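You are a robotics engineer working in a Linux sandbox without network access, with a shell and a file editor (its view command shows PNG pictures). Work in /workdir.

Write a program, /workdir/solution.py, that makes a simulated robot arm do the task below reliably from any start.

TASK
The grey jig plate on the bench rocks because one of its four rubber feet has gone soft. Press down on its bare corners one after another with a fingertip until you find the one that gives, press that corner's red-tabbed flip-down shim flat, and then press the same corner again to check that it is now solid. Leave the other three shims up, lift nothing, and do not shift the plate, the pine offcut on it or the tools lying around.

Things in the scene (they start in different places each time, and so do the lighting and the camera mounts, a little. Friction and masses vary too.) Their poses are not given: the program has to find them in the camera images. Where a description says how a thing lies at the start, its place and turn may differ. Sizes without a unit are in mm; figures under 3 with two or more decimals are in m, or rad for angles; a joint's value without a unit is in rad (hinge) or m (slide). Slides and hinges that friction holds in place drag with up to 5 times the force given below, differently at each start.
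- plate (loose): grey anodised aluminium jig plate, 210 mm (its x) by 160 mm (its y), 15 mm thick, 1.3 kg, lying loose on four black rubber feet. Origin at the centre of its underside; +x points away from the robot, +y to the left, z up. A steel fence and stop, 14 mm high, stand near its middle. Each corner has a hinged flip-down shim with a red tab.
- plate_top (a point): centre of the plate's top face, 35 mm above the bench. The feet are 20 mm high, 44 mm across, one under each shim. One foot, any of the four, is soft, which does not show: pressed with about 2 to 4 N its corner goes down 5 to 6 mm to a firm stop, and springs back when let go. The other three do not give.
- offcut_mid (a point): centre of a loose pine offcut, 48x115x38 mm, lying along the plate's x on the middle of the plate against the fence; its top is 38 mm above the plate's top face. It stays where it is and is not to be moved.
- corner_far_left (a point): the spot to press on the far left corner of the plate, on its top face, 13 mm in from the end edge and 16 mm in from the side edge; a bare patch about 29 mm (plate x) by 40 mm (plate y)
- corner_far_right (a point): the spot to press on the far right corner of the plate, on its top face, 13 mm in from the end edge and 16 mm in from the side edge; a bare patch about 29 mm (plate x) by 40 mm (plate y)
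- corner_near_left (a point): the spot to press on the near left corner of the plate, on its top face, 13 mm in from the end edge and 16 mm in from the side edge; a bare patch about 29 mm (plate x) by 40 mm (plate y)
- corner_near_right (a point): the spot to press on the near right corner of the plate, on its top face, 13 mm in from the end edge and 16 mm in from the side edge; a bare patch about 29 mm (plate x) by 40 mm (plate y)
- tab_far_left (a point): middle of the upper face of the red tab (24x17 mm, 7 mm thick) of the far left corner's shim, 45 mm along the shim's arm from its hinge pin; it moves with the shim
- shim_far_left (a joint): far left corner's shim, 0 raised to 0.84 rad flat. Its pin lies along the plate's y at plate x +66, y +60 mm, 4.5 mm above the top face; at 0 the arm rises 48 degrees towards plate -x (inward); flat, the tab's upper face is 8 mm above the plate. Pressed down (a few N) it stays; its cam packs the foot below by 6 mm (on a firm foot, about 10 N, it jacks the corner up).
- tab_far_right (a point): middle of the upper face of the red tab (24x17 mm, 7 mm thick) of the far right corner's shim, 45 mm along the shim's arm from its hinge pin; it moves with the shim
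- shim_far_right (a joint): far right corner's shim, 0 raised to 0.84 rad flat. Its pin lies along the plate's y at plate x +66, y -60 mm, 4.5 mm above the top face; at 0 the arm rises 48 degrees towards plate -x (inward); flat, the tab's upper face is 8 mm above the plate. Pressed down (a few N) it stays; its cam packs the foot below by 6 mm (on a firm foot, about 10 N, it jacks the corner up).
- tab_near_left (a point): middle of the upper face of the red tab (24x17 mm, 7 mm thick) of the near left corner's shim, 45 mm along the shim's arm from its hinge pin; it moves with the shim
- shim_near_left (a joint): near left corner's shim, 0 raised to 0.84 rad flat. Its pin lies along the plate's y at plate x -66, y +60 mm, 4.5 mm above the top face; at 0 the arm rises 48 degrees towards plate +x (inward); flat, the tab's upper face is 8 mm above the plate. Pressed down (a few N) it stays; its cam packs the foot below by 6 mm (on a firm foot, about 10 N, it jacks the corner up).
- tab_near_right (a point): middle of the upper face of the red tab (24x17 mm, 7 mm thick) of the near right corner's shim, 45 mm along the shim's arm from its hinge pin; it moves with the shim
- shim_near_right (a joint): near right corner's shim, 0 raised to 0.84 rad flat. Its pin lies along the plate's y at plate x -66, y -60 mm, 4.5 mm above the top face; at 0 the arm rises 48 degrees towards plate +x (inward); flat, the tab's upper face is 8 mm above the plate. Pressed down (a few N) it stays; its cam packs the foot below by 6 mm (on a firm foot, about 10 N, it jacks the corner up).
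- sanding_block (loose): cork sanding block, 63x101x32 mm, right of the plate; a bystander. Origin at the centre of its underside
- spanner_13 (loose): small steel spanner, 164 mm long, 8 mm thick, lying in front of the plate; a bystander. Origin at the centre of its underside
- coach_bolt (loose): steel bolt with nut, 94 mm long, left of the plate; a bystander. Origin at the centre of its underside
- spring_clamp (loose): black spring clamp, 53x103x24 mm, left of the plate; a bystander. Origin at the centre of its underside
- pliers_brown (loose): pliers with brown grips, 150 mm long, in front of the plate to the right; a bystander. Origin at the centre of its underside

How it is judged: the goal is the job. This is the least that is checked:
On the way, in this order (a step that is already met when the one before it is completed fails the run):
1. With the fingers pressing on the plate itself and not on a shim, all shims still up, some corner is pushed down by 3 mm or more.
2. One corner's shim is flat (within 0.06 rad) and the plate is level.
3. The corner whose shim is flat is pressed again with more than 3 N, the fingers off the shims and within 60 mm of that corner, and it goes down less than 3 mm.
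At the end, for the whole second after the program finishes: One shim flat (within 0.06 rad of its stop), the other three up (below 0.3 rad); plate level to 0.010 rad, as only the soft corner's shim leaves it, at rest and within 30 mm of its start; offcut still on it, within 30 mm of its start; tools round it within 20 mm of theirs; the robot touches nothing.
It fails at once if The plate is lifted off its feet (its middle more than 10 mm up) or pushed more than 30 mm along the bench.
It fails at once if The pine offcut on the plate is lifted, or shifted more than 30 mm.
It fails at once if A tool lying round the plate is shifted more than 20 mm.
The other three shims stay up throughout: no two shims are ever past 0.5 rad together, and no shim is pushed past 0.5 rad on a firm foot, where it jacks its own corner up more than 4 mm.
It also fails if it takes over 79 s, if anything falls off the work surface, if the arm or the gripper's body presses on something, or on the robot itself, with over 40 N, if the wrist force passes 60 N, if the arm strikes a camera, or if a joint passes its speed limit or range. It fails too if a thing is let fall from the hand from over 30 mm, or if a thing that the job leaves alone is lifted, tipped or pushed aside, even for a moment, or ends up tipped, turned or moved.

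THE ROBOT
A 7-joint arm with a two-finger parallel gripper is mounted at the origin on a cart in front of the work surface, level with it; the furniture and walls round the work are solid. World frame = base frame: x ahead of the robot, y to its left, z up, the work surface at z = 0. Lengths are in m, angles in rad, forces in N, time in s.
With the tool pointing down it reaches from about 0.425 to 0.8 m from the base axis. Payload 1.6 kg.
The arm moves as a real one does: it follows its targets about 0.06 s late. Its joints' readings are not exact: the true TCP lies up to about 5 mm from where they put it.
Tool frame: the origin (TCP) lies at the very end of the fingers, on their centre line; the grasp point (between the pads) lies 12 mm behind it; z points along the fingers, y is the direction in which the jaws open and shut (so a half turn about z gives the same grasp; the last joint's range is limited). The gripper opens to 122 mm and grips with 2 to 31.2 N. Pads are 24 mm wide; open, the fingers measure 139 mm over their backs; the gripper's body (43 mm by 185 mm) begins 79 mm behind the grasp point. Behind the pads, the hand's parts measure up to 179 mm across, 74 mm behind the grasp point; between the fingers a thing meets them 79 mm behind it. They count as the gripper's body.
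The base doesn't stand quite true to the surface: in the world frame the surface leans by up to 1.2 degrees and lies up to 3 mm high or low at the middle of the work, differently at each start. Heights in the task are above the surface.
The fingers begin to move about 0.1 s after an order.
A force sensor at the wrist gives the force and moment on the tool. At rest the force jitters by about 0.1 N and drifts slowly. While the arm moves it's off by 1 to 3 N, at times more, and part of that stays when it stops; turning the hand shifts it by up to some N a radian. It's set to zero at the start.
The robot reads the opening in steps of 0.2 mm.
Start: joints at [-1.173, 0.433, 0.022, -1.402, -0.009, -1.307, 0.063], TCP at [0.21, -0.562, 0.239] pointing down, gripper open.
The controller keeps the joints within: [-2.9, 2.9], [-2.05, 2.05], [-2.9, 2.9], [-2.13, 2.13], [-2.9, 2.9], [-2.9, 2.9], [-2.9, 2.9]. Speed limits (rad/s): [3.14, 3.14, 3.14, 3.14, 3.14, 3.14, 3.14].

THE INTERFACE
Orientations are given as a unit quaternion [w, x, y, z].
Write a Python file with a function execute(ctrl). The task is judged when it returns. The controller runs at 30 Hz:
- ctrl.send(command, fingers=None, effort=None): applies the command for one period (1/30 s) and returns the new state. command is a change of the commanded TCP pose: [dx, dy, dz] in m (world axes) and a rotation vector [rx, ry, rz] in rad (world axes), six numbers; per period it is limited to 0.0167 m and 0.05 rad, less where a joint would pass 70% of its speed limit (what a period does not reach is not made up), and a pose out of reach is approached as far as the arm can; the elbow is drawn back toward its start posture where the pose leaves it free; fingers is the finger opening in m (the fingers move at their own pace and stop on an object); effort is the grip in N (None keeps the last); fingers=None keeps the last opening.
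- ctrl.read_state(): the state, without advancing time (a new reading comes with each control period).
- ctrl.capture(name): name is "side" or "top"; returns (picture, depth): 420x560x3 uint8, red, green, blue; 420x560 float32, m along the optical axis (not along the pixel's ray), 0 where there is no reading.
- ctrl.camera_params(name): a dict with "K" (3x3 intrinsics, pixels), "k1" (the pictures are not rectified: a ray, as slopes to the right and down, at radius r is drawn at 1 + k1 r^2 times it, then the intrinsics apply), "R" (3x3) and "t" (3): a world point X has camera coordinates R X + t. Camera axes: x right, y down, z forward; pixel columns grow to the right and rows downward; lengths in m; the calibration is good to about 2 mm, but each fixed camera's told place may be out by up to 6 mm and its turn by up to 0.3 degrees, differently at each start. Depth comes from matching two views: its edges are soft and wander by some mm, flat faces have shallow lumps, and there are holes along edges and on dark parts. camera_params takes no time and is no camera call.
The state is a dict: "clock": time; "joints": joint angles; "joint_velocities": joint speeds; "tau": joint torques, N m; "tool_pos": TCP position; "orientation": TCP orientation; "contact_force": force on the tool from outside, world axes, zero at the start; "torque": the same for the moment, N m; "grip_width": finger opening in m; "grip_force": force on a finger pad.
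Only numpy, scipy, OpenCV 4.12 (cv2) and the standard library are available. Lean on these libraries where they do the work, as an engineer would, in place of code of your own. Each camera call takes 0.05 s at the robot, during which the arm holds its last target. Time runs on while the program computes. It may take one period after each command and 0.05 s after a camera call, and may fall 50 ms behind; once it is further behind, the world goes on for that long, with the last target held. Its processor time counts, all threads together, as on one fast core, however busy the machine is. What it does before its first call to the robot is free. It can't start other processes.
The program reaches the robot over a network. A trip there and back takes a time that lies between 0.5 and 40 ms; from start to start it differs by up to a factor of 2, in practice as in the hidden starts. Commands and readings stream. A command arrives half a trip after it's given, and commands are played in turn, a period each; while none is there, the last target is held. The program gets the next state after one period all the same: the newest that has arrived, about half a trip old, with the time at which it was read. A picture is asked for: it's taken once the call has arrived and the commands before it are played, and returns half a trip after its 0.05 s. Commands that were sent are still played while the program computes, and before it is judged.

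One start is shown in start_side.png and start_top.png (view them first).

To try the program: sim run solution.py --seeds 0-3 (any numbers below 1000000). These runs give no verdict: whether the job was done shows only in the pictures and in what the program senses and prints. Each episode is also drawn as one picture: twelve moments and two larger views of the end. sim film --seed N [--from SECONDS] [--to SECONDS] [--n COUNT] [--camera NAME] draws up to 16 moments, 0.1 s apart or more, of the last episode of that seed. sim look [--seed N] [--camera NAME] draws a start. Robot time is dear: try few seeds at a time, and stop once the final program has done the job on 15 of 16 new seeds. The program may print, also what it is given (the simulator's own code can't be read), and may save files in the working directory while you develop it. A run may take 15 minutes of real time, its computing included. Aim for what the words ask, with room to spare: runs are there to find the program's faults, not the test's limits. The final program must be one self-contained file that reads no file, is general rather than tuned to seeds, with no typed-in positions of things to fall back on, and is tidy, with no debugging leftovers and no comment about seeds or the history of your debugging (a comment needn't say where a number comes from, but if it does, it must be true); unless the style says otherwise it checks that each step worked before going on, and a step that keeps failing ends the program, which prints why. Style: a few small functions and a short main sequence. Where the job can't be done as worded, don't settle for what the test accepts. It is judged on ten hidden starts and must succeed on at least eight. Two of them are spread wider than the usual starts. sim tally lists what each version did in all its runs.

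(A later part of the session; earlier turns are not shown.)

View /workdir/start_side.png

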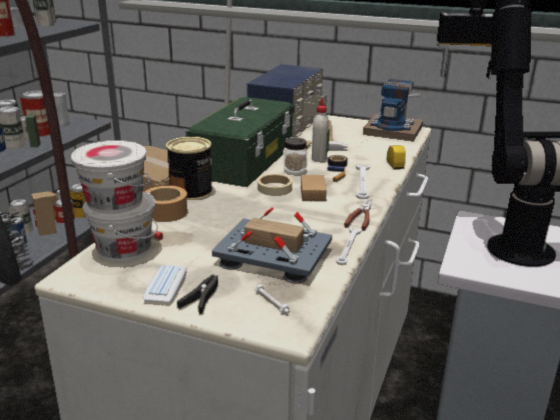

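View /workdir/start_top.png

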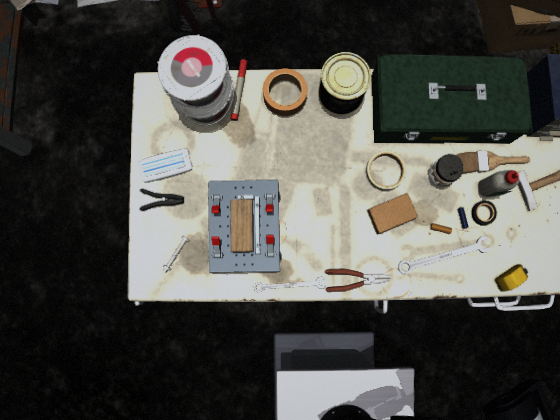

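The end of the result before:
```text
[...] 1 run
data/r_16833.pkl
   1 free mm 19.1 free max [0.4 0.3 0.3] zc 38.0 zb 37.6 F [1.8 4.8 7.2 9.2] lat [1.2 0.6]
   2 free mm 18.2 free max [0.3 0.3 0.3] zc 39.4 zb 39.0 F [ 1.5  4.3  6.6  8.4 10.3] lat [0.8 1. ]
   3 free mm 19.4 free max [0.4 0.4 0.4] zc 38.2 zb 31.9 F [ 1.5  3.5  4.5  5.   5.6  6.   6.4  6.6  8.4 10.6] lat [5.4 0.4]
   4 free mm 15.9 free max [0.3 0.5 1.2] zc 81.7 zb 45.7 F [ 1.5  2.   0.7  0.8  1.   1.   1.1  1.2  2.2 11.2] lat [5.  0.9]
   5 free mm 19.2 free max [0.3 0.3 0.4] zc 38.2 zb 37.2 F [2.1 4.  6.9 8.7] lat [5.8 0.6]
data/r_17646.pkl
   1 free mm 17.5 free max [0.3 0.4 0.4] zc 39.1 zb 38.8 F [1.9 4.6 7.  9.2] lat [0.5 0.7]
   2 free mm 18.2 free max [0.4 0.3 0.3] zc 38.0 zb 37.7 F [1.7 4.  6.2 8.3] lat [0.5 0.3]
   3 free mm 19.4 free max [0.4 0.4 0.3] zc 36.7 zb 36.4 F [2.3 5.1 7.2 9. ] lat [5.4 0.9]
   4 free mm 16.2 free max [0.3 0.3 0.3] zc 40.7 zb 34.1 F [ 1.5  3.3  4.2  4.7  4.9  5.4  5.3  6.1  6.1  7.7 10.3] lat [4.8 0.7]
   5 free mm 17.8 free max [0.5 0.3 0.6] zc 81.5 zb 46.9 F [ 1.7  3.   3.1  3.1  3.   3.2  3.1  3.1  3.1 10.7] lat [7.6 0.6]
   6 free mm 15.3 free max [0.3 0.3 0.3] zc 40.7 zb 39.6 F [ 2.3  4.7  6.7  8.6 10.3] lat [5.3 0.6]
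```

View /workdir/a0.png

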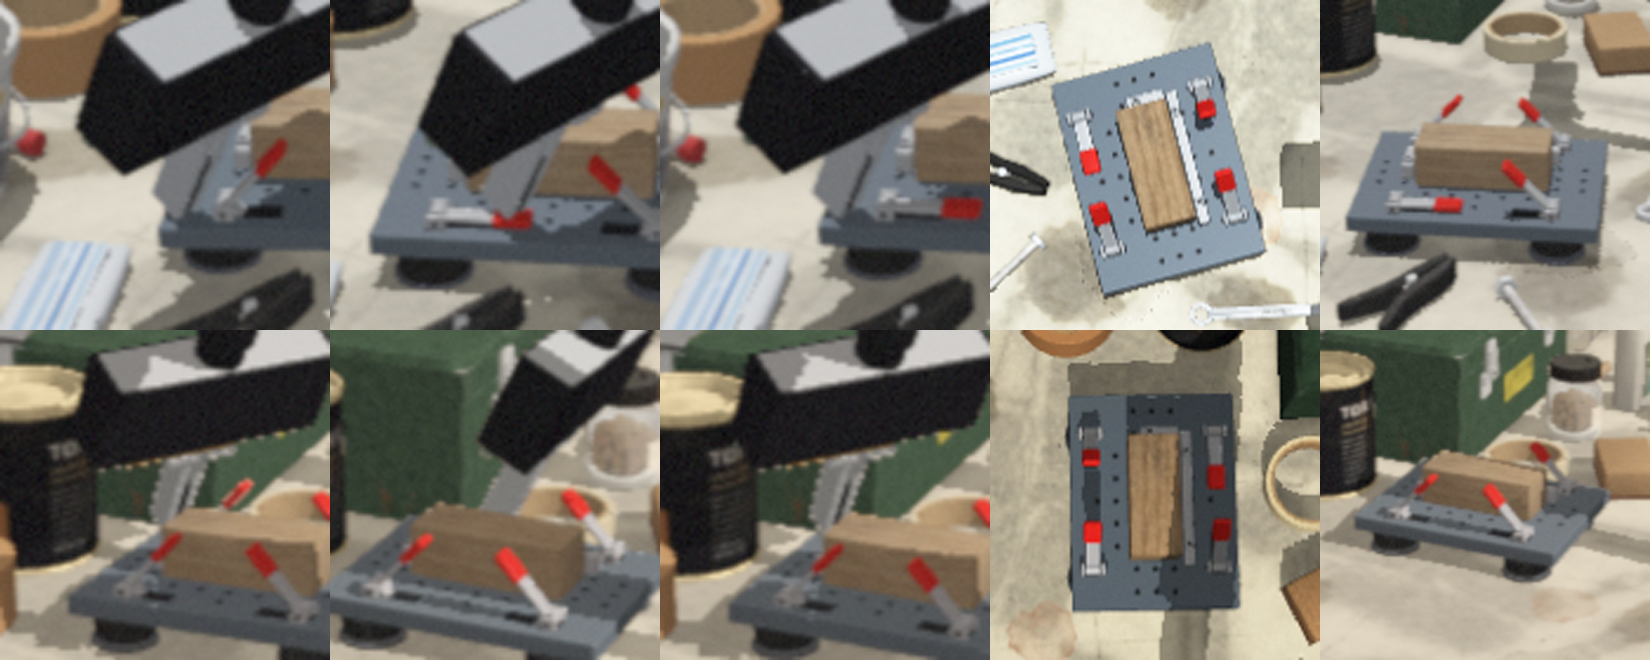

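```bash
cd /workdir; sim run solution.py --seeds 200-207 | grep -v drawn; sim run solution.py --seeds 208-215 | grep -v drawn; sim tally; python3 - <<'E'
import cv2,glob,numpy as np
for n,rg in enumerate((range(200,208),range(208,216))):
    t=[]
    for s in rg:
        im=cv2.imread(glob.glob('pics/film_*_%d.png'%s)[0])[675:]
        c=np.hstack([im[130:320,190:400],im[170:360,790:1000]]); c=cv2.resize(c,None,fx=2,fy=2,interpolation=cv2.INTER_CUBIC); cv2.putText(c,str(s),(5,25),0,.9,(255,0,0),2); t.append(c)
    cv2.imwrite('e%d.png'%n,np.vstack([np.hstack(t[i:i+2]) for i in range(0,8,2)]))
E
```

View /workdir/e0.png

View /workdir/e1.png

```bash
cd /workdir; cat solution.py
```

```text
seed 200: ran (36.28 s)
  peaks (forces smoothed over 0.04 s; joint_speed as a share of its limit): {'wrist_N': 19.12, 'joint_speed': 0.18}
  printed:
    near right corner: at -1.3 mm, went down 0.4 mm
    near left corner: at -1.6 mm, went down 6.5 mm
    near left shim: tab stopped 7.5 mm above the plate
    near left corner: at -1.6 mm, went down 1.2 mm
    Done: the near left corner was soft; its shim is flat and it is now solid.
seed 201: ran (47.03 s)
  peaks (forces smoothed over 0.04 s; joint_speed as a share of its limit): {'wrist_N': 18.23, 'joint_speed': 0.27}
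  printed:
    near right corner: at -4.5 mm, went down 0.5 mm
    near left corner: at -3.1 mm, went down 0.7 mm
    far left corner: at -2.4 mm, went down 0.4 mm
    far right corner: at -3.7 mm, went down 6.3 mm
    far right shim: tab stopped 6.4 mm above the plate
    far right corner: at -3.7 mm, went down 1.1 mm
    Done: the far right corner was soft; its shim is flat and it is now solid.
seed 202: ran (29.12 s)
  peaks (forces smoothed over 0.04 s; joint_speed as a share of its limit): {'wrist_N': 17.12, 'joint_speed': 0.18}
  printed:
    near right corner: at -4.0 mm, went down 6.3 mm
    near right shim: tab stopped 6.0 mm above the plate
    near right corner: at -4.0 mm, went down 1.1 mm
    Done: the near right corner was soft; its shim is flat and it is now solid.
seed 203: ran (42.06 s)
  peaks (forces smoothed over 0.04 s; joint_speed as a share of its limit): {'wrist_N': 18.41, 'joint_speed': 0.31}
  printed:
    near right corner: at -0.1 mm, went down 0.5 mm
    near left corner: at -1.6 mm, went down 0.4 mm
    far left corner: at -1.4 mm, went down 6.4 mm
    far left shim: tab stopped 6.6 mm above the plate
    far left corner: at -1.3 mm, went down 1.2 mm
    Done: the far left corner was soft; its shim is flat and it is now solid.
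seed 204: ran (28.91 s)
  peaks (forces smoothed over 0.04 s; joint_speed as a share of its limit): {'wrist_N': 17.54, 'joint_speed': 0.18}
  printed:
    near right corner: at -0.6 mm, went down 6.3 mm
    near right shim: tab stopped 6.2 mm above the plate
    near right corner: at -0.6 mm, went down 1.1 mm
    Done: the near right corner was soft; its shim is flat and it is now solid.
seed 205: ran (45.13 s)
  peaks (forces smoothed over 0.04 s; joint_speed as a share of its limit): {'wrist_N': 16.88, 'joint_speed': 0.29}
  printed:
    near right corner: at -2.0 mm, went down 0.5 mm
    near left corner: at -1.9 mm, went down 0.4 mm
    far left corner: at -1.5 mm, went down 0.4 mm
    far right corner: at -1.7 mm, went down 6.6 mm
    far right shim: tab stopped 6.4 mm above the plate
    far right corner: at -1.7 mm, went down 1.3 mm
    Done: the far right corner was soft; its shim is flat and it is now solid.
seed 206: ran (30.42 s)
  peaks (forces smoothed over 0.04 s; joint_speed as a share of its limit): {'wrist_N': 17.52, 'joint_speed': 0.21}
  printed:
    near right corner: at -4.6 mm, went down 6.6 mm
    near right shim: tab stopped 7.1 mm above the plate
    near right corner: at -4.6 mm, went down 1.2 mm
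    Done: the near right corner was soft; its shim is flat and it is now solid.
seed 207: ran (33.89 s)
  peaks (forces smoothed over 0.04 s; joint_speed as a share of its limit): {'wrist_N': 17.22, 'joint_speed': 0.19}
  printed:
    near right corner: at +2.0 mm, went down 0.4 mm
    near left corner: at +2.0 mm, went down 6.5 mm
    near left shim: tab stopped 4.9 mm above the plate
    near left corner: at +2.0 mm, went down 1.2 mm
    Done: the near left corner was soft; its shim is flat and it is now solid.
8 run
seed 208: ran (29.42 s)
  peaks (forces smoothed over 0.04 s; joint_speed as a share of its limit): {'wrist_N': 17.8, 'joint_speed': 0.2}
  printed:
    near right corner: at +0.9 mm, went down 6.4 mm
    near right shim: tab stopped 5.7 mm above the plate
    near right corner: at +0.9 mm, went down 1.3 mm
    Done: the near right corner was soft; its shim is flat and it is now solid.
seed 209: ran (41.76 s)
  peaks (forces smoothed over 0.04 s; joint_speed as a share of its limit): {'wrist_N': 17.66, 'joint_speed': 0.28}
  printed:
    near right corner: at +0.6 mm, went down 0.4 mm
    near left corner: at -1.0 mm, went down 0.4 mm
    far left corner: at -3.0 mm, went down 6.6 mm
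    far left shim: tab stopped 7.5 mm above the plate
    far left corner: at -3.0 mm, went down 1.2 mm
    Done: the far left corner was soft; its shim is flat and it is now solid.
seed 210: ran (36.37 s)
  peaks (forces smoothed over 0.04 s; joint_speed as a share of its limit): {'wrist_N': 17.16, 'joint_speed': 0.21}
  printed:
    near right corner: at -1.6 mm, went down 0.4 mm
    near left corner: at -3.2 mm, went down 6.7 mm
    near left shim: tab stopped 6.3 mm above the plate
    near left corner: at -3.2 mm, went down 1.1 mm
    Done: the near left corner was soft; its shim is flat and it is now solid.
seed 211: ran (45.16 s)
  peaks (forces smoothed over 0.04 s; joint_speed as a share of its limit): {'wrist_N': 17.44, 'joint_speed': 0.27}
  printed:
    near right corner: at -2.7 mm, went down 0.5 mm
    near left corner: at -1.4 mm, went down 0.5 mm
    far left corner: at -2.3 mm, went down 0.4 mm
    far right corner: at -3.7 mm, went down 6.2 mm
    far right shim: tab stopped 6.8 mm above the plate
    far right corner: at -3.6 mm, went down 1.2 mm
    Done: the far right corner was soft; its shim is flat and it is now solid.
seed 212: ran (30.77 s)
  peaks (forces smoothed over 0.04 s; joint_speed as a share of its limit): {'wrist_N': 17.32, 'joint_speed': 0.18}
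  printed:
    near right corner: at +0.2 mm, went down 6.4 mm
    near right shim: tab stopped 7.0 mm above the plate
    near right corner: at +0.2 mm, went down 1.1 mm
    Done: the near right corner was soft; its shim is flat and it is now solid.
seed 213: ran (36.8 s)
  peaks (forces smoothed over 0.04 s; joint_speed as a share of its limit): {'wrist_N': 17.29, 'joint_speed': 0.18}
  printed:
    near right corner: at -1.0 mm, went down 0.6 mm
    near left corner: at -1.2 mm, went down 6.8 mm
    near left shim: tab stopped 6.9 mm above the plate
    near left corner: at -1.0 mm, went down 1.4 mm
    Done: the near left corner was soft; its shim is flat and it is now solid.
seed 214: ran (29.09 s)
  peaks (forces smoothed over 0.04 s; joint_speed as a share of its limit): {'wrist_N': 19.16, 'joint_speed': 0.19}
  printed:
    near right corner: at -3.4 mm, went down 6.2 mm
    near right shim: tab stopped 7.2 mm above the plate
    near right corner: at -3.4 mm, went down 1.1 mm
    Done: the near right corner was soft; its shim is flat and it is now solid.
seed 215: ran (36.77 s)
  peaks (forces smoothed over 0.04 s; joint_speed as a share of its limit): {'wrist_N': 17.86, 'joint_speed': 0.18}
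  printed:
    near right corner: at -0.5 mm, went down 0.4 mm
    near left corner: at -1.1 mm, went down 6.6 mm
    near left shim: tab stopped 4.8 mm above the plate
    near left corner: at -1.1 mm, went down 1.2 mm
    Done: the near left corner was soft; its shim is flat and it is now solid.
8 run
version 1, grab.py: 9 runs, on seeds 0-5,108,110-111; peak wrist force 2 N, highest fall 0 mm, largest shift of a thing to be left alone 0 mm
version 2, ex.py: 1 runs, on seeds 4; peak wrist force 14 N, highest fall 0 mm, largest shift of a thing to be left alone 0 mm
version 3, logged.py: 2 runs, on seeds 2,4; peak wrist force 17 N, highest fall 0 mm, largest shift of a thing to be left alone 0 mm
version 4, logged.py: 4 runs, on seeds 0-3; peak wrist force 19 N, highest fall 0 mm, largest shift of a thing to be left alone 1 mm
version 5, solution.py: 16 runs, on seeds 100-115; peak wrist force 20 N, highest fall 0 mm, largest shift of a thing to be left alone 1 mm
version 6, logged.py: 1 runs, on seeds 111; peak wrist force 20 N, highest fall 0 mm, largest shift of a thing to be left alone 0 mm
version 7, forced.py: 1 runs, on seeds 104; peak wrist force 18 N, highest fall 0 mm, largest shift of a thing to be left alone 0 mm
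version 8, solution.py as it stands: 16 runs, on seeds 200-215; peak wrist force 19 N, highest fall 0 mm, largest shift of a thing to be left alone 1 mm
```

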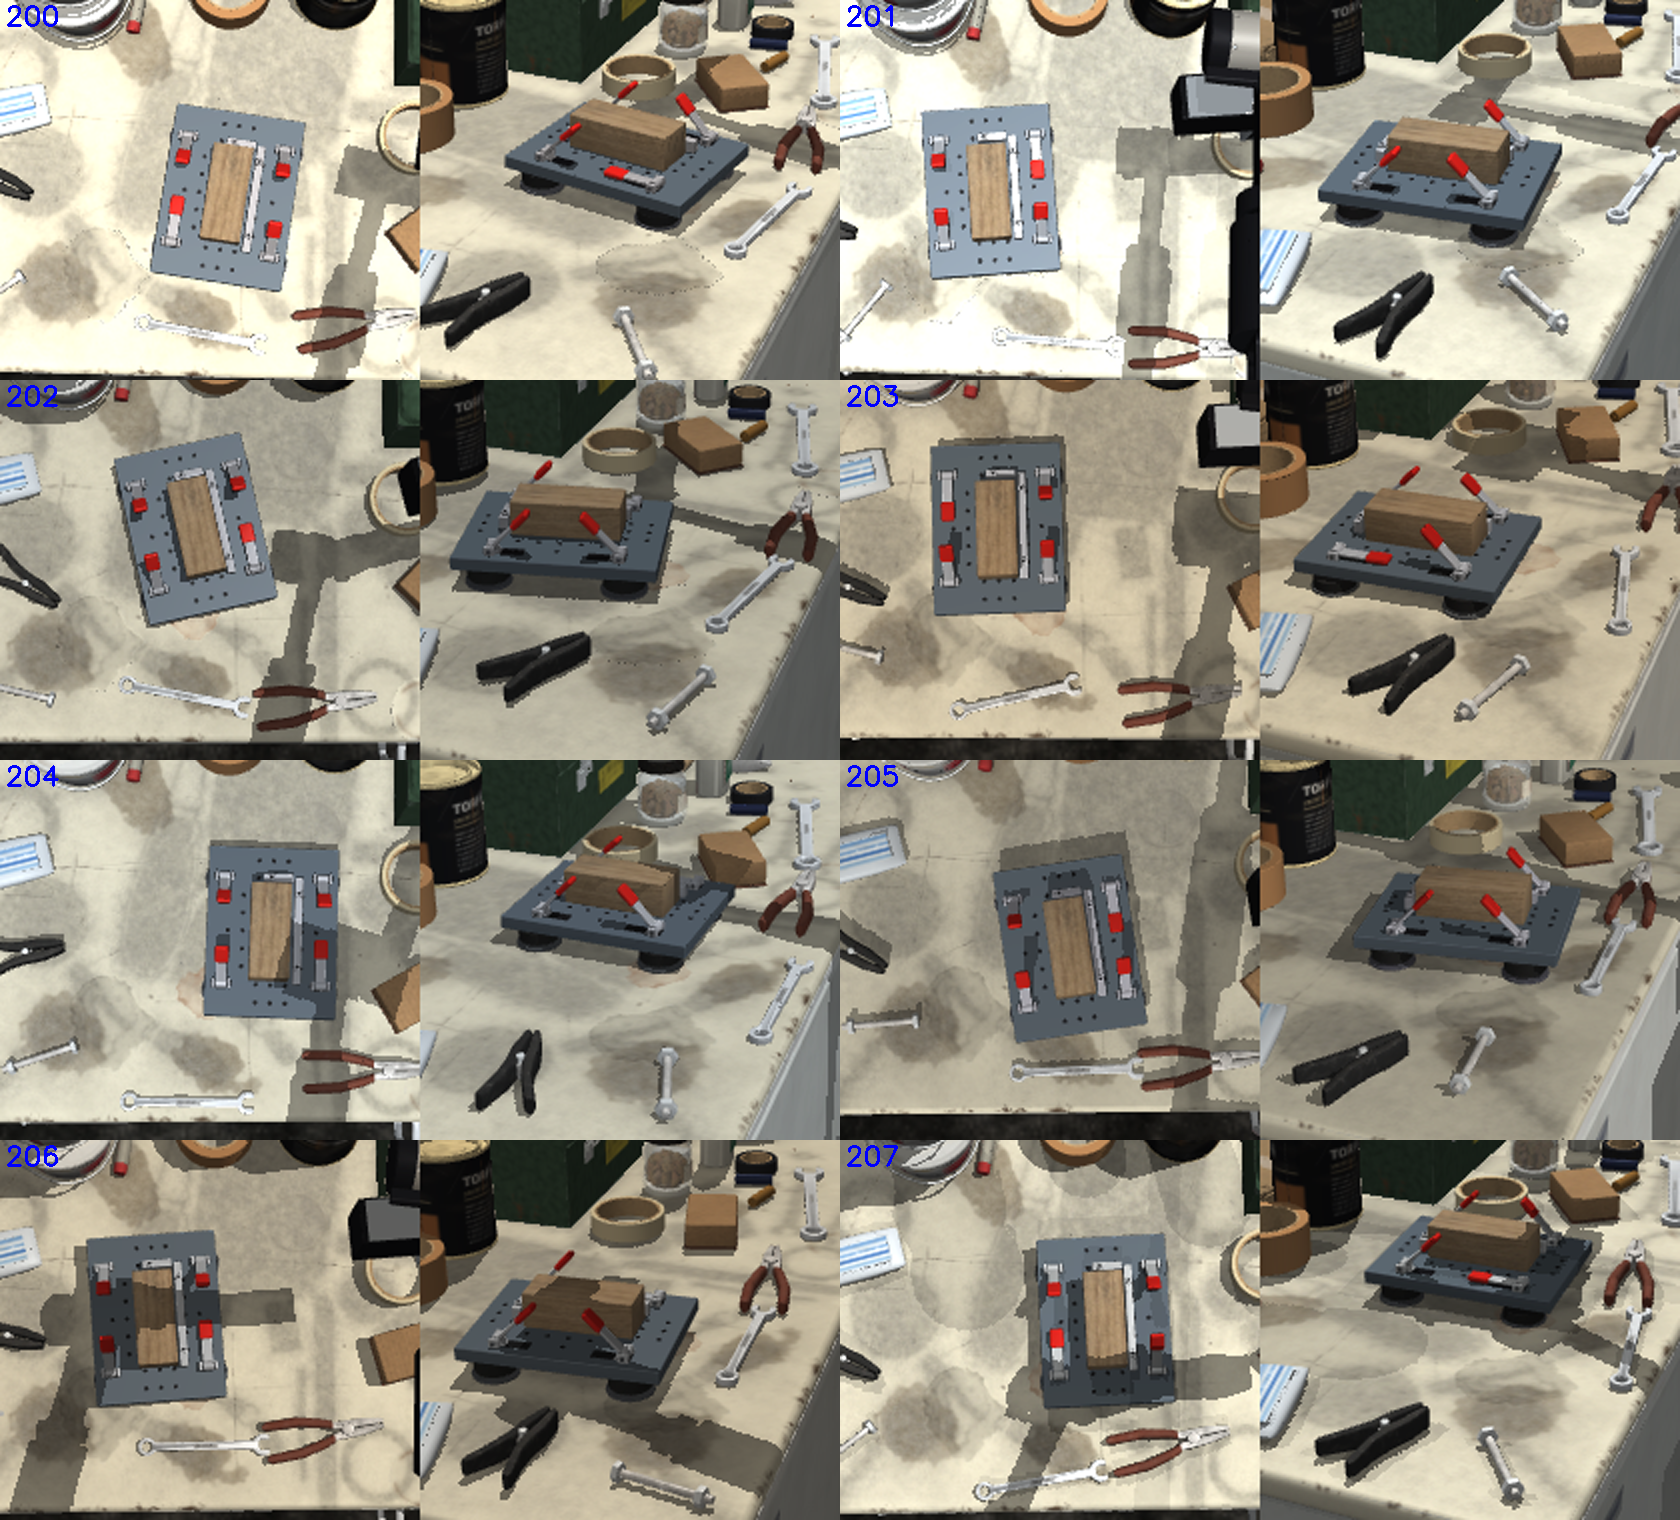

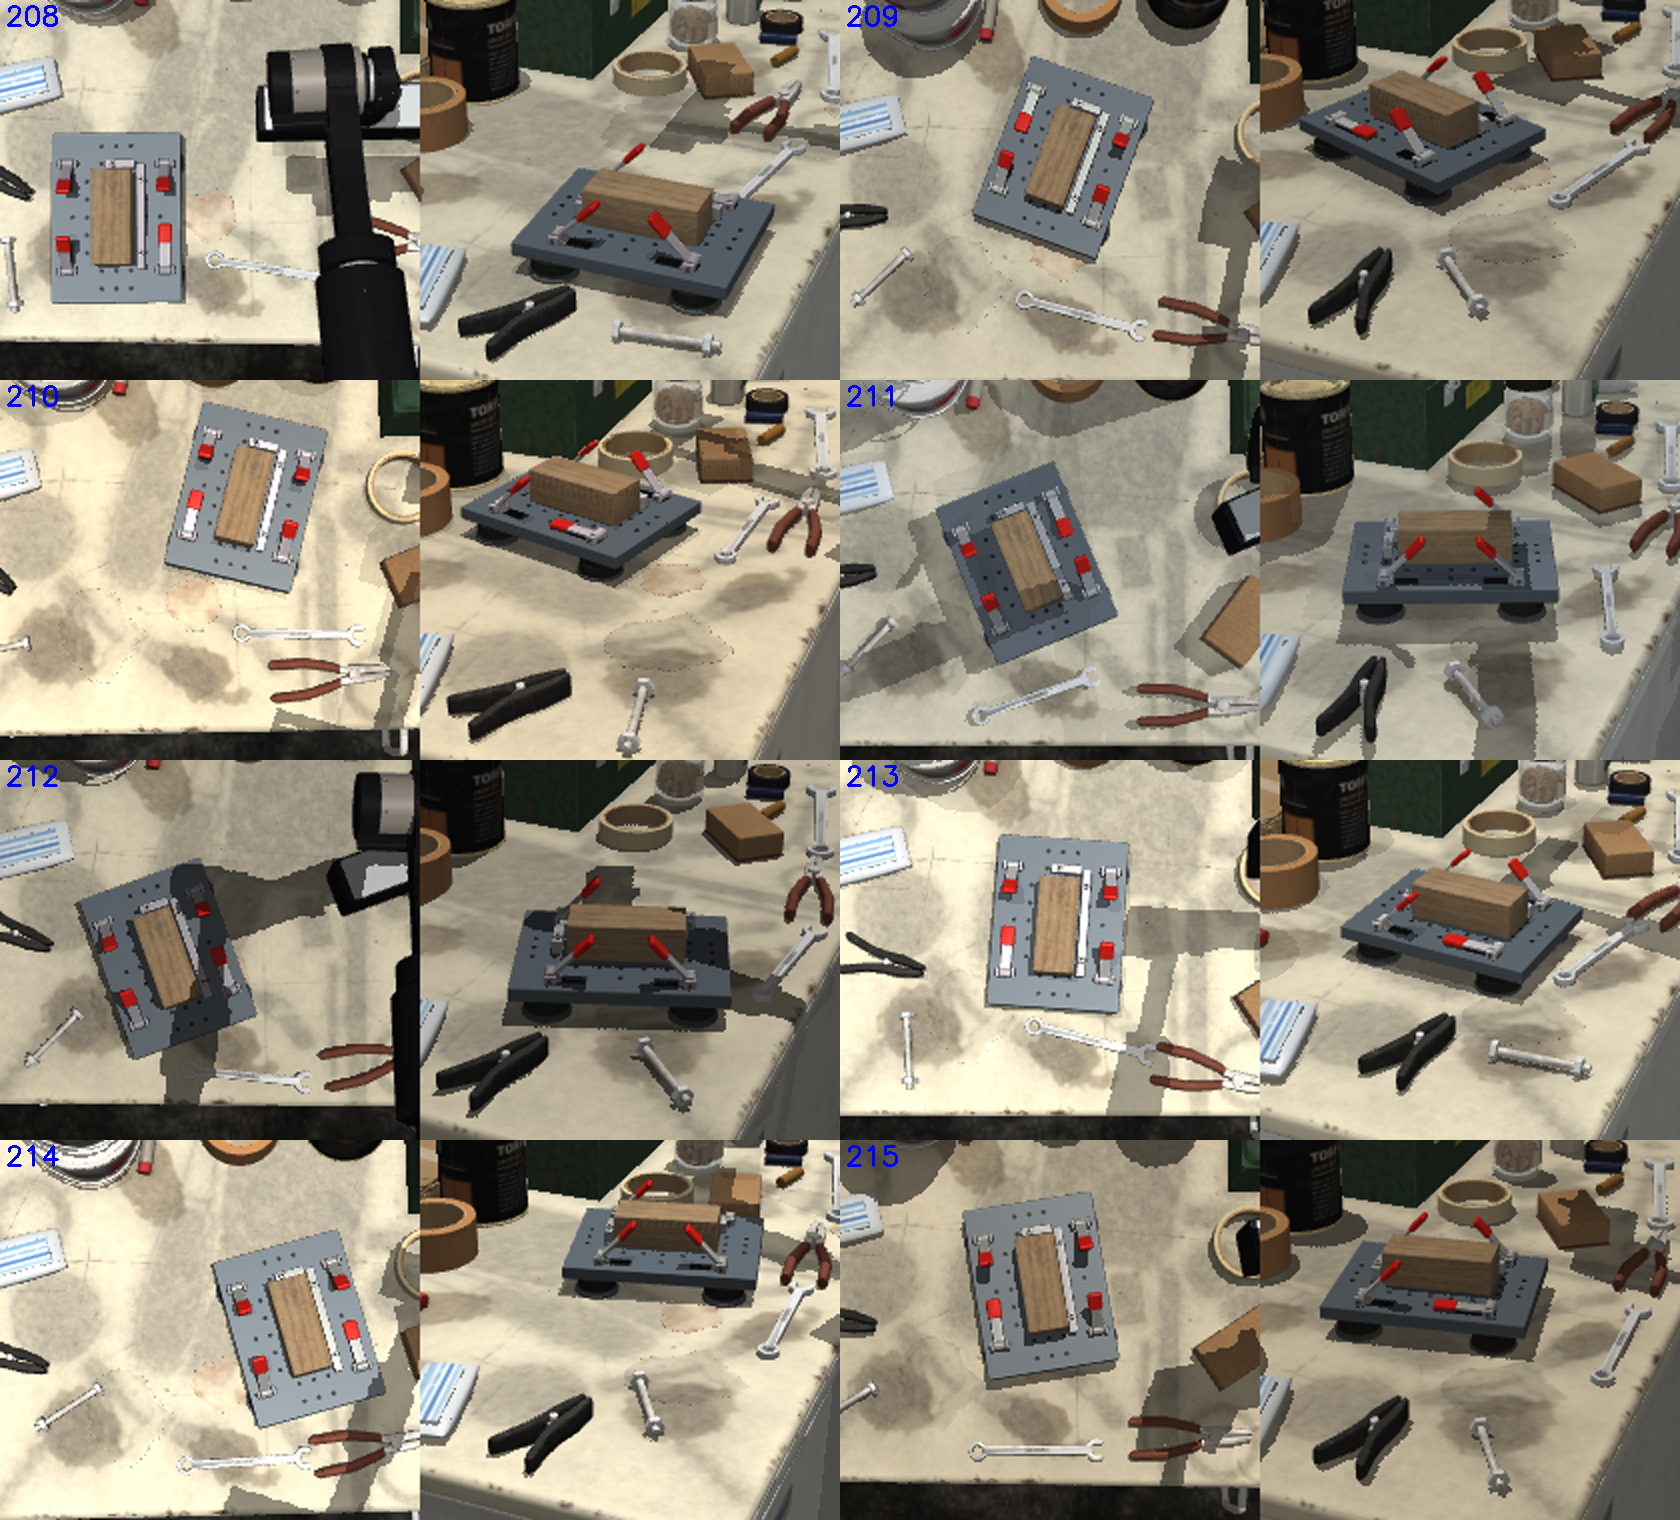

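```text
"""Find the jig plate's soft corner by touch, press its shim flat, and check the corner again.

The plate is located from its four red tabs in the top camera. The hand is then
located in the same camera, which cancels the camera's and the arm's position errors.
All pressing is done with one edge of the closed fingertips, the hand leaning
towards the middle of the plate to stay within reach, and leaning or twisting further
where the depth picture shows tall things close by.
"""
import itertools

import cv2
import numpy as np
from scipy.spatial import cKDTree
from scipy.spatial.transform import Rotation

RATE = 30
TIME_LIMIT = 79.0
TIME_RESERVE = 8.0          # for the moves before and after a press

# Plate frame used here: origin at the centre of the top face. Lengths in m.
PLATE_HEIGHT = 0.035
PLATE_EXTENT = (0.120, 0.095)   # half sizes, plus a margin for the depth picture's soft edges
CORNERS = {"near right": (-1, -1), "near left": (-1, 1), "far left": (1, 1), "far right": (1, -1)}
SPOT_X, SPOT_Y = 0.092, 0.064
PIN_X, PIN_Y, PIN_Z = 0.066, 0.060, 0.0045
SHIM_RAISED = 0.84          # rad above the plate
TAB_RADIUS = 0.045
TAB_HALF_THICKNESS = 0.0035
TAB_FLAT_Z = 0.008
TRAVEL_Z = 0.075            # clear of the raised tabs and the offcut

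# The hand.
FINGER_EDGE = 0.010         # from the TCP to the fingertips' pressing edge
LID_HEIGHT = 0.166          # white top face of the gripper's body, above the TCP
LID_WIDTH_MM, LID_HALF_LENGTH_MM = 40, 87
BODY = np.mgrid[-0.022:0.022:5j, -0.093:0.093:19j, -LID_HEIGHT:-0.086:5j].reshape(3, -1).T    # tool frame
LEANS = (0.25, 0.45)                        # rad, in order of preference
TWISTS = (0.0, -0.3, 0.3, -0.6, 0.6)        # rad about the vertical, likewise
CLUTTER_HEIGHT = 0.08       # lower things pass under the gripper's body
GOOD_CLEARANCE, LEAST_CLEARANCE = 0.035, 0.010

# Pressing.
PRESS_SPEED = 0.010
HEIGHT_MARGIN = 0.018       # a press starts this far above the expected contact
TARE_STEPS = 12             # the force is zeroed over its first steps, still in free air
TOUCH_FORCE = 1.5
CORNER_FORCES = (10.0, 14.0)    # first try, second try
SHIM_FORCES = (15.0, 22.0)
SOFT_SINK = 0.003
SOLID_SINK = 0.002


class Failure(Exception):
    """A step did not work; the message says why."""


class Arm:
    """Keeps track of the commanded TCP pose, as the controller only takes increments."""

    def __init__(self, ctrl):
        self.ctrl = ctrl
        self.pos, self.rot = self.measured()

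    def measured(self):
        state = self.ctrl.read_state()
        return np.array(state["tool_pos"]), Rotation.from_quat(np.roll(state["orientation"], -1))

    def step(self, pos, rot):
        command = np.r_[pos - self.pos, (rot * self.rot.inv()).as_rotvec()]
        self.pos, self.rot = pos, rot
        return self.ctrl.send(command, fingers=0.0, effort=30.0)

    def hold(self, seconds):
        return [self.step(self.pos, self.rot) for _ in range(round(seconds * RATE))]

    def move(self, pos, rot, speed=0.25, turn_speed=0.7):
        """Move smoothly, sweeping round the base so that long moves stay within reach."""
        start, end = (np.array([np.hypot(x, y), np.arctan2(y, x), z]) for x, y, z in (self.pos, pos))
        start_rot, turn = self.rot, (rot * self.rot.inv()).as_rotvec()
        duration = 0.3 + max(np.linalg.norm(pos - self.pos) / speed, np.linalg.norm(turn) / turn_speed)
        for u in np.linspace(0, 1, round(duration * RATE) + 1)[1:]:
            u = u * u * (3 - 2 * u)
            radius, azimuth, z = start + u * (end - start)
            self.step(np.array([radius * np.cos(azimuth), radius * np.sin(azimuth), z]),
                      Rotation.from_rotvec(u * turn) * start_rot)

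    def reach(self, pos, rot):
        """Move, let the arm settle and check that it has arrived."""
        for _ in range(3):
            self.move(pos, rot)
            self.hold(0.3)
            if np.linalg.norm(self.measured()[0] - pos) < 0.005:
                return
            self.hold(0.3)
            self.pos, self.rot = self.measured()
        raise Failure(f"the arm cannot reach {np.round(pos, 3)}")

    def rise(self, z):
        self.move(np.r_[self.pos[:2], max(z, self.pos[2])], self.rot)


class Plate:
    """The plate and the tall things round it as the camera sees them, and the arm's offset from that view."""

    def __init__(self, centre, yaw):
        self.centre = np.r_[centre, PLATE_HEIGHT]
        self.rot = Rotation.from_euler("z", yaw)
        self.arm_offset = np.zeros(3)
        self.clutter = None

    def seen(self, point):
        return self.centre + self.rot.apply(point)

    def hand_pose(self, point, end=0, lean=0.0, twist=0.0):
        """TCP pose that puts the fingertips' inner edge on a point at the plate's far (+1)
        or near (-1) end; for end 0, the upright hand with its TCP on the point."""
        rot = self.rot * Rotation.from_euler("xyz", [np.pi, -end * lean, twist])
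        return self.seen(point) + self.arm_offset + rot.apply([end * FINGER_EDGE, 0, 0]), rot

    def clearance(self, point, stance):
        """Horizontal gap between the gripper's body and the clutter."""
        pos, rot = self.hand_pose(point, *stance)
        return self.clutter.query((pos - self.arm_offset + rot.apply(BODY))[:, :2])[0].min()

    def choose_stance(self, point, end):
        """The preferred (end, lean, twist) for pressing at a point that keeps clear of the clutter."""
        stances = [(end, lean, twist) for twist in TWISTS for lean in LEANS]
        gaps = [min(self.clearance(point, stance), GOOD_CLEARANCE) for stance in stances]
        if max(gaps) < LEAST_CLEARANCE:
            raise Failure(f"there is no room for the hand at {np.round(self.seen(point), 3)}")
        return stances[np.argmax(gaps)]


# ---------------------------------------------------------------- seeing

def distortion(cam):
    return np.array([cam["k1"], 0.0, 0.0, 0.0])


def project(cam, points):
    rvec = cv2.Rodrigues(cam["R"])[0]
    return cv2.projectPoints(points.reshape(-1, 3), rvec, cam["t"], cam["K"], distortion(cam))[0][:, 0]


def pixel_rays(cam, pixels):
    """The camera's position, and the pixels' rays per unit of depth, in the world frame."""
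    slopes = cv2.undistortPoints(pixels[:, None].astype(float), cam["K"], distortion(cam))[:, 0]
    return -cam["R"].T @ cam["t"], np.c_[slopes, np.ones(len(slopes))] @ cam["R"]


def red_patches(ctrl, height):
    """World xy of the tab-sized red patches in a new top picture, taken to lie at a given height."""
    picture = ctrl.capture("top")[0].astype(np.float32)
    redness = picture[..., 0] - picture[..., 1:].max(axis=2)
    mask = (redness > 30) & (redness > 0.5 * picture[..., 0])
    _, _, stats, centroids = cv2.connectedComponentsWithStats(mask.astype(np.uint8))
    area = stats[:, cv2.CC_STAT_AREA]
    pixels = centroids[(area > 20) & (area < 150)]
    if not len(pixels):
        return np.empty((0, 2))
    eye, rays = pixel_rays(ctrl.camera_params("top"), pixels)
    return (eye + rays * (height - eye[2]) / rays[:, 2:])[:, :2]


def shim_point(corner, angle, above_axis=0.0):
    """Middle of a tab in the plate frame, with its arm at an angle above the plate."""
    end, side = CORNERS[corner]
    return np.array([end * (PIN_X - TAB_RADIUS * np.cos(angle) + above_axis * np.sin(angle)),
                     side * PIN_Y,
                     PIN_Z + TAB_RADIUS * np.sin(angle) + above_axis * np.cos(angle)])


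def find_plate(ctrl):
    """Fit the rectangle of the four raised tabs to the red patches (xy as complex numbers)."""
    tabs = np.array([shim_point(corner, SHIM_RAISED) for corner in CORNERS])
    model = tabs[:, :2] @ [1, 1j]
    for _ in range(3):
        patches = red_patches(ctrl, PLATE_HEIGHT + tabs[0, 2]) @ [1, 1j]
        if len(patches) < 4:
            continue
        sets = np.array(list(itertools.permutations(patches, 4)))
        centres = sets.mean(axis=1)
        sets -= centres[:, None]
        yaws = np.angle(sets @ model.conj())
        misfit = np.abs(sets - np.exp(1j * yaws)[:, None] * model).max(axis=1)
        misfit[np.abs(yaws) > np.pi / 2] = np.inf
        best = misfit.argmin()
        if misfit[best] < 0.005:
            return Plate([centres[best].real, centres[best].imag], yaws[best])
    raise Failure("the plate's four raised tabs are not in view")


def find_clutter(ctrl, plate):
    """Search tree of the xy of everything tall that is not on the plate."""
    depth = cv2.medianBlur(ctrl.capture("top")[1], 3)
    rows, cols = np.nonzero(depth)
    eye, rays = pixel_rays(ctrl.camera_params("top"), np.c_[cols, rows])
    points = eye + rays * depth[rows, cols, None]
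    points = points[points[:, 2] > CLUTTER_HEIGHT]
    off_plate = (np.abs(plate.rot.inv().apply(points - plate.centre)[:, :2]) > PLATE_EXTENT).any(axis=1)
    return cKDTree(points[off_plate, :2])


def hand_in_picture(arm):
    """Match the right-hand end of the gripper's white lid, with its black rim, in the top picture.
    Returns the match score and where the hand appears relative to where the arm reports it."""
    length, rim, search = 30, 2, 20     # mm, which are also the pixels of the rectified view
    template = np.zeros((length + rim, LID_WIDTH_MM + 2 * rim), np.float32)
    template[:length, rim:-rim] = 1
    template = cv2.GaussianBlur(template, (0, 0), 0.8)
    rows, cols = np.mgrid[-search:template.shape[0] + search, -search:template.shape[1] + search] + 0.5
    grid = np.dstack([cols - template.shape[1] / 2, rows + LID_HALF_LENGTH_MM - length,
                      np.full(rows.shape, -1000 * LID_HEIGHT)]) / 1000
    picture = arm.ctrl.capture("top")[0].min(axis=2).astype(np.float32)
    pos, rot = arm.measured()
    pixels = project(arm.ctrl.camera_params("top"), pos + rot.apply(grid.reshape(-1, 3)))
    view = cv2.remap(picture, pixels.reshape(*rows.shape, 2).astype(np.float32), None, cv2.INTER_LINEAR)
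    # Clip to the lid's darker parts, so that a shadow across it leaves no edge.
    on_lid = (np.abs(grid[..., 0]) < 0.006) & (rows > 0) & (rows < length / 2)
    view = np.minimum(view, np.float32(np.percentile(view[on_lid], 20)))
    _, score, _, (col, row) = cv2.minMaxLoc(cv2.matchTemplate(view, template, cv2.TM_CCOEFF_NORMED))
    return score, rot.apply([col - search, row - search, 0]) / 1000


def calibrate_hand(arm, plate):
    """Set the plate's arm offset from two views of the hand over the plate that agree."""
    shifts = []
    for x, y in ((0.0, 0.0), (0.0, -0.04), (0.04, -0.04), (0.04, 0.04)):
        arm.reach(*plate.hand_pose([x, y, TRAVEL_Z]))
        score, shift = hand_in_picture(arm)
        if score < 0.6:
            continue
        for earlier in shifts:
            if np.linalg.norm(shift - earlier) < 0.006:
                plate.arm_offset[:2] = -(shift + earlier)[:2] / 2
                return
        shifts.append(shift)
    raise Failure("the hand cannot be located in the top picture")


def check_tabs(ctrl, plate, soft):
    """Check in the top picture that only the soft corner's tab has gone down."""
    for corner in CORNERS:
        tab = plate.seen(shim_point(corner, 0.0 if corner == soft else SHIM_RAISED))
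        if not any((np.linalg.norm(red_patches(ctrl, tab[2]) - tab[:2], axis=1) < 0.006).any()
                   for _ in range(2)):
            raise Failure(f"the {corner} tab is not seen where it should be")


# ---------------------------------------------------------------- pressing

def press(arm, plate, end, path, force):
    """Follow a falling path of plate points until the upward force is reached, then lift off.
    Returns the fingertip's heights over the nominal plate top at first touch and at the end."""
    if arm.ctrl.read_state()["clock"] + len(path) / RATE + TIME_RESERVE > TIME_LIMIT:
        raise Failure("out of time")
    stance = plate.choose_stance(path[0], end)
    arm.move(*plate.hand_pose(np.r_[path[0][:2], TRAVEL_Z], *stance))
    arm.hold(0.1)
    arm.reach(*plate.hand_pose(path[0], *stance))
    zero = np.median([arm.step(*plate.hand_pose(point, *stance))["contact_force"]
                      for point in path[:TARE_STEPS]], axis=0)
    datum = plate.hand_pose([0, 0, 0], *stance)[0][2]
    touch = arm.measured()[0][2]
    for point in path[TARE_STEPS:]:
        state = arm.step(*plate.hand_pose(point, *stance))
        load = state["contact_force"] - zero
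        if load[2] < TOUCH_FORCE:
            touch = state["tool_pos"][2]
        if load[2] > force or np.linalg.norm(load[:2]) > force:
            break
    bottom = arm.hold(0.4)[-1]["tool_pos"][2]
    arm.rise(datum + TRAVEL_Z)
    if load[2] <= force:
        raise Failure(f"a press met no firm stop (force {np.round(load, 1)} N)")
    return touch - datum, bottom - datum


def falling(top, bottom):
    return np.arange(top, bottom, -PRESS_SPEED / RATE)


def press_corner(arm, plate, corner, force):
    """Press a bare corner; returns its unloaded height and how far it went down."""
    end, side = CORNERS[corner]
    path = [[end * SPOT_X, side * SPOT_Y, z] for z in falling(HEIGHT_MARGIN, -HEIGHT_MARGIN - 0.006)]
    touch, bottom = press(arm, plate, end, path, force)
    print(f"{corner} corner: at {touch * 1000:+.1f} mm, went down {(touch - bottom) * 1000:.1f} mm")
    return touch, touch - bottom


def find_soft_corner(arm, plate):
    """Press the corners in turn until one gives; returns it and its unloaded height."""
    for force in CORNER_FORCES:
        for corner in CORNERS:
            level, sink = press_corner(arm, plate, corner, force)
            if sink > SOFT_SINK:
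                return corner, level
    raise Failure("no corner gives")


def press_shim(arm, plate, corner, level, force):
    """Push a tab down along its arc to a firm stop; returns whether it ended at the flat height."""
    arc = np.array([shim_point(corner, a, TAB_HALF_THICKNESS) for a in np.linspace(0, SHIM_RAISED, 30)])
    path = [[np.interp(z, arc[:, 2], arc[:, 0]), arc[0, 1], z + level]
            for z in falling(arc[-1, 2] + HEIGHT_MARGIN, TAB_FLAT_Z - HEIGHT_MARGIN)]
    height = press(arm, plate, CORNERS[corner][0], path, force)[1] - level
    print(f"{corner} shim: tab stopped {height * 1000:.1f} mm above the plate")
    return TAB_FLAT_Z / 3 < height < TAB_FLAT_Z + 0.003     # any lower, the finger has missed the tab


def pack_corner(arm, plate, corner, level):
    """Press the shim flat and check that its corner has become solid."""
    for force in SHIM_FORCES:
        if (press_shim(arm, plate, corner, level, force)
                and press_corner(arm, plate, corner, CORNER_FORCES[0])[1] < SOLID_SINK):
            return
    raise Failure(f"the {corner} shim does not lie flat and make its corner solid")


def withdraw(arm, plate, cruise_z):
    """Rise and swing to the right, out of the top camera's view of the plate."""
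    above, upright = plate.hand_pose([0, 0, cruise_z])
    arm.rise(above[2])
    arm.move(Rotation.from_euler("z", -0.5).apply(above), upright)
    arm.hold(0.3)


def execute(ctrl):
    arm = Arm(ctrl)
    cruise_z = arm.pos[2] - PLATE_HEIGHT
    try:
        plate = find_plate(ctrl)
        plate.clutter = find_clutter(ctrl, plate)
        arm.move(*plate.hand_pose([0, 0, cruise_z]))
        calibrate_hand(arm, plate)
        soft, level = find_soft_corner(arm, plate)
        pack_corner(arm, plate, soft, level)
        withdraw(arm, plate, cruise_z)
        check_tabs(ctrl, plate, soft)
        print(f"Done: the {soft} corner was soft; its shim is flat and it is now solid.")
    except Failure as reason:
        print(f"Stopped: {reason}")
```

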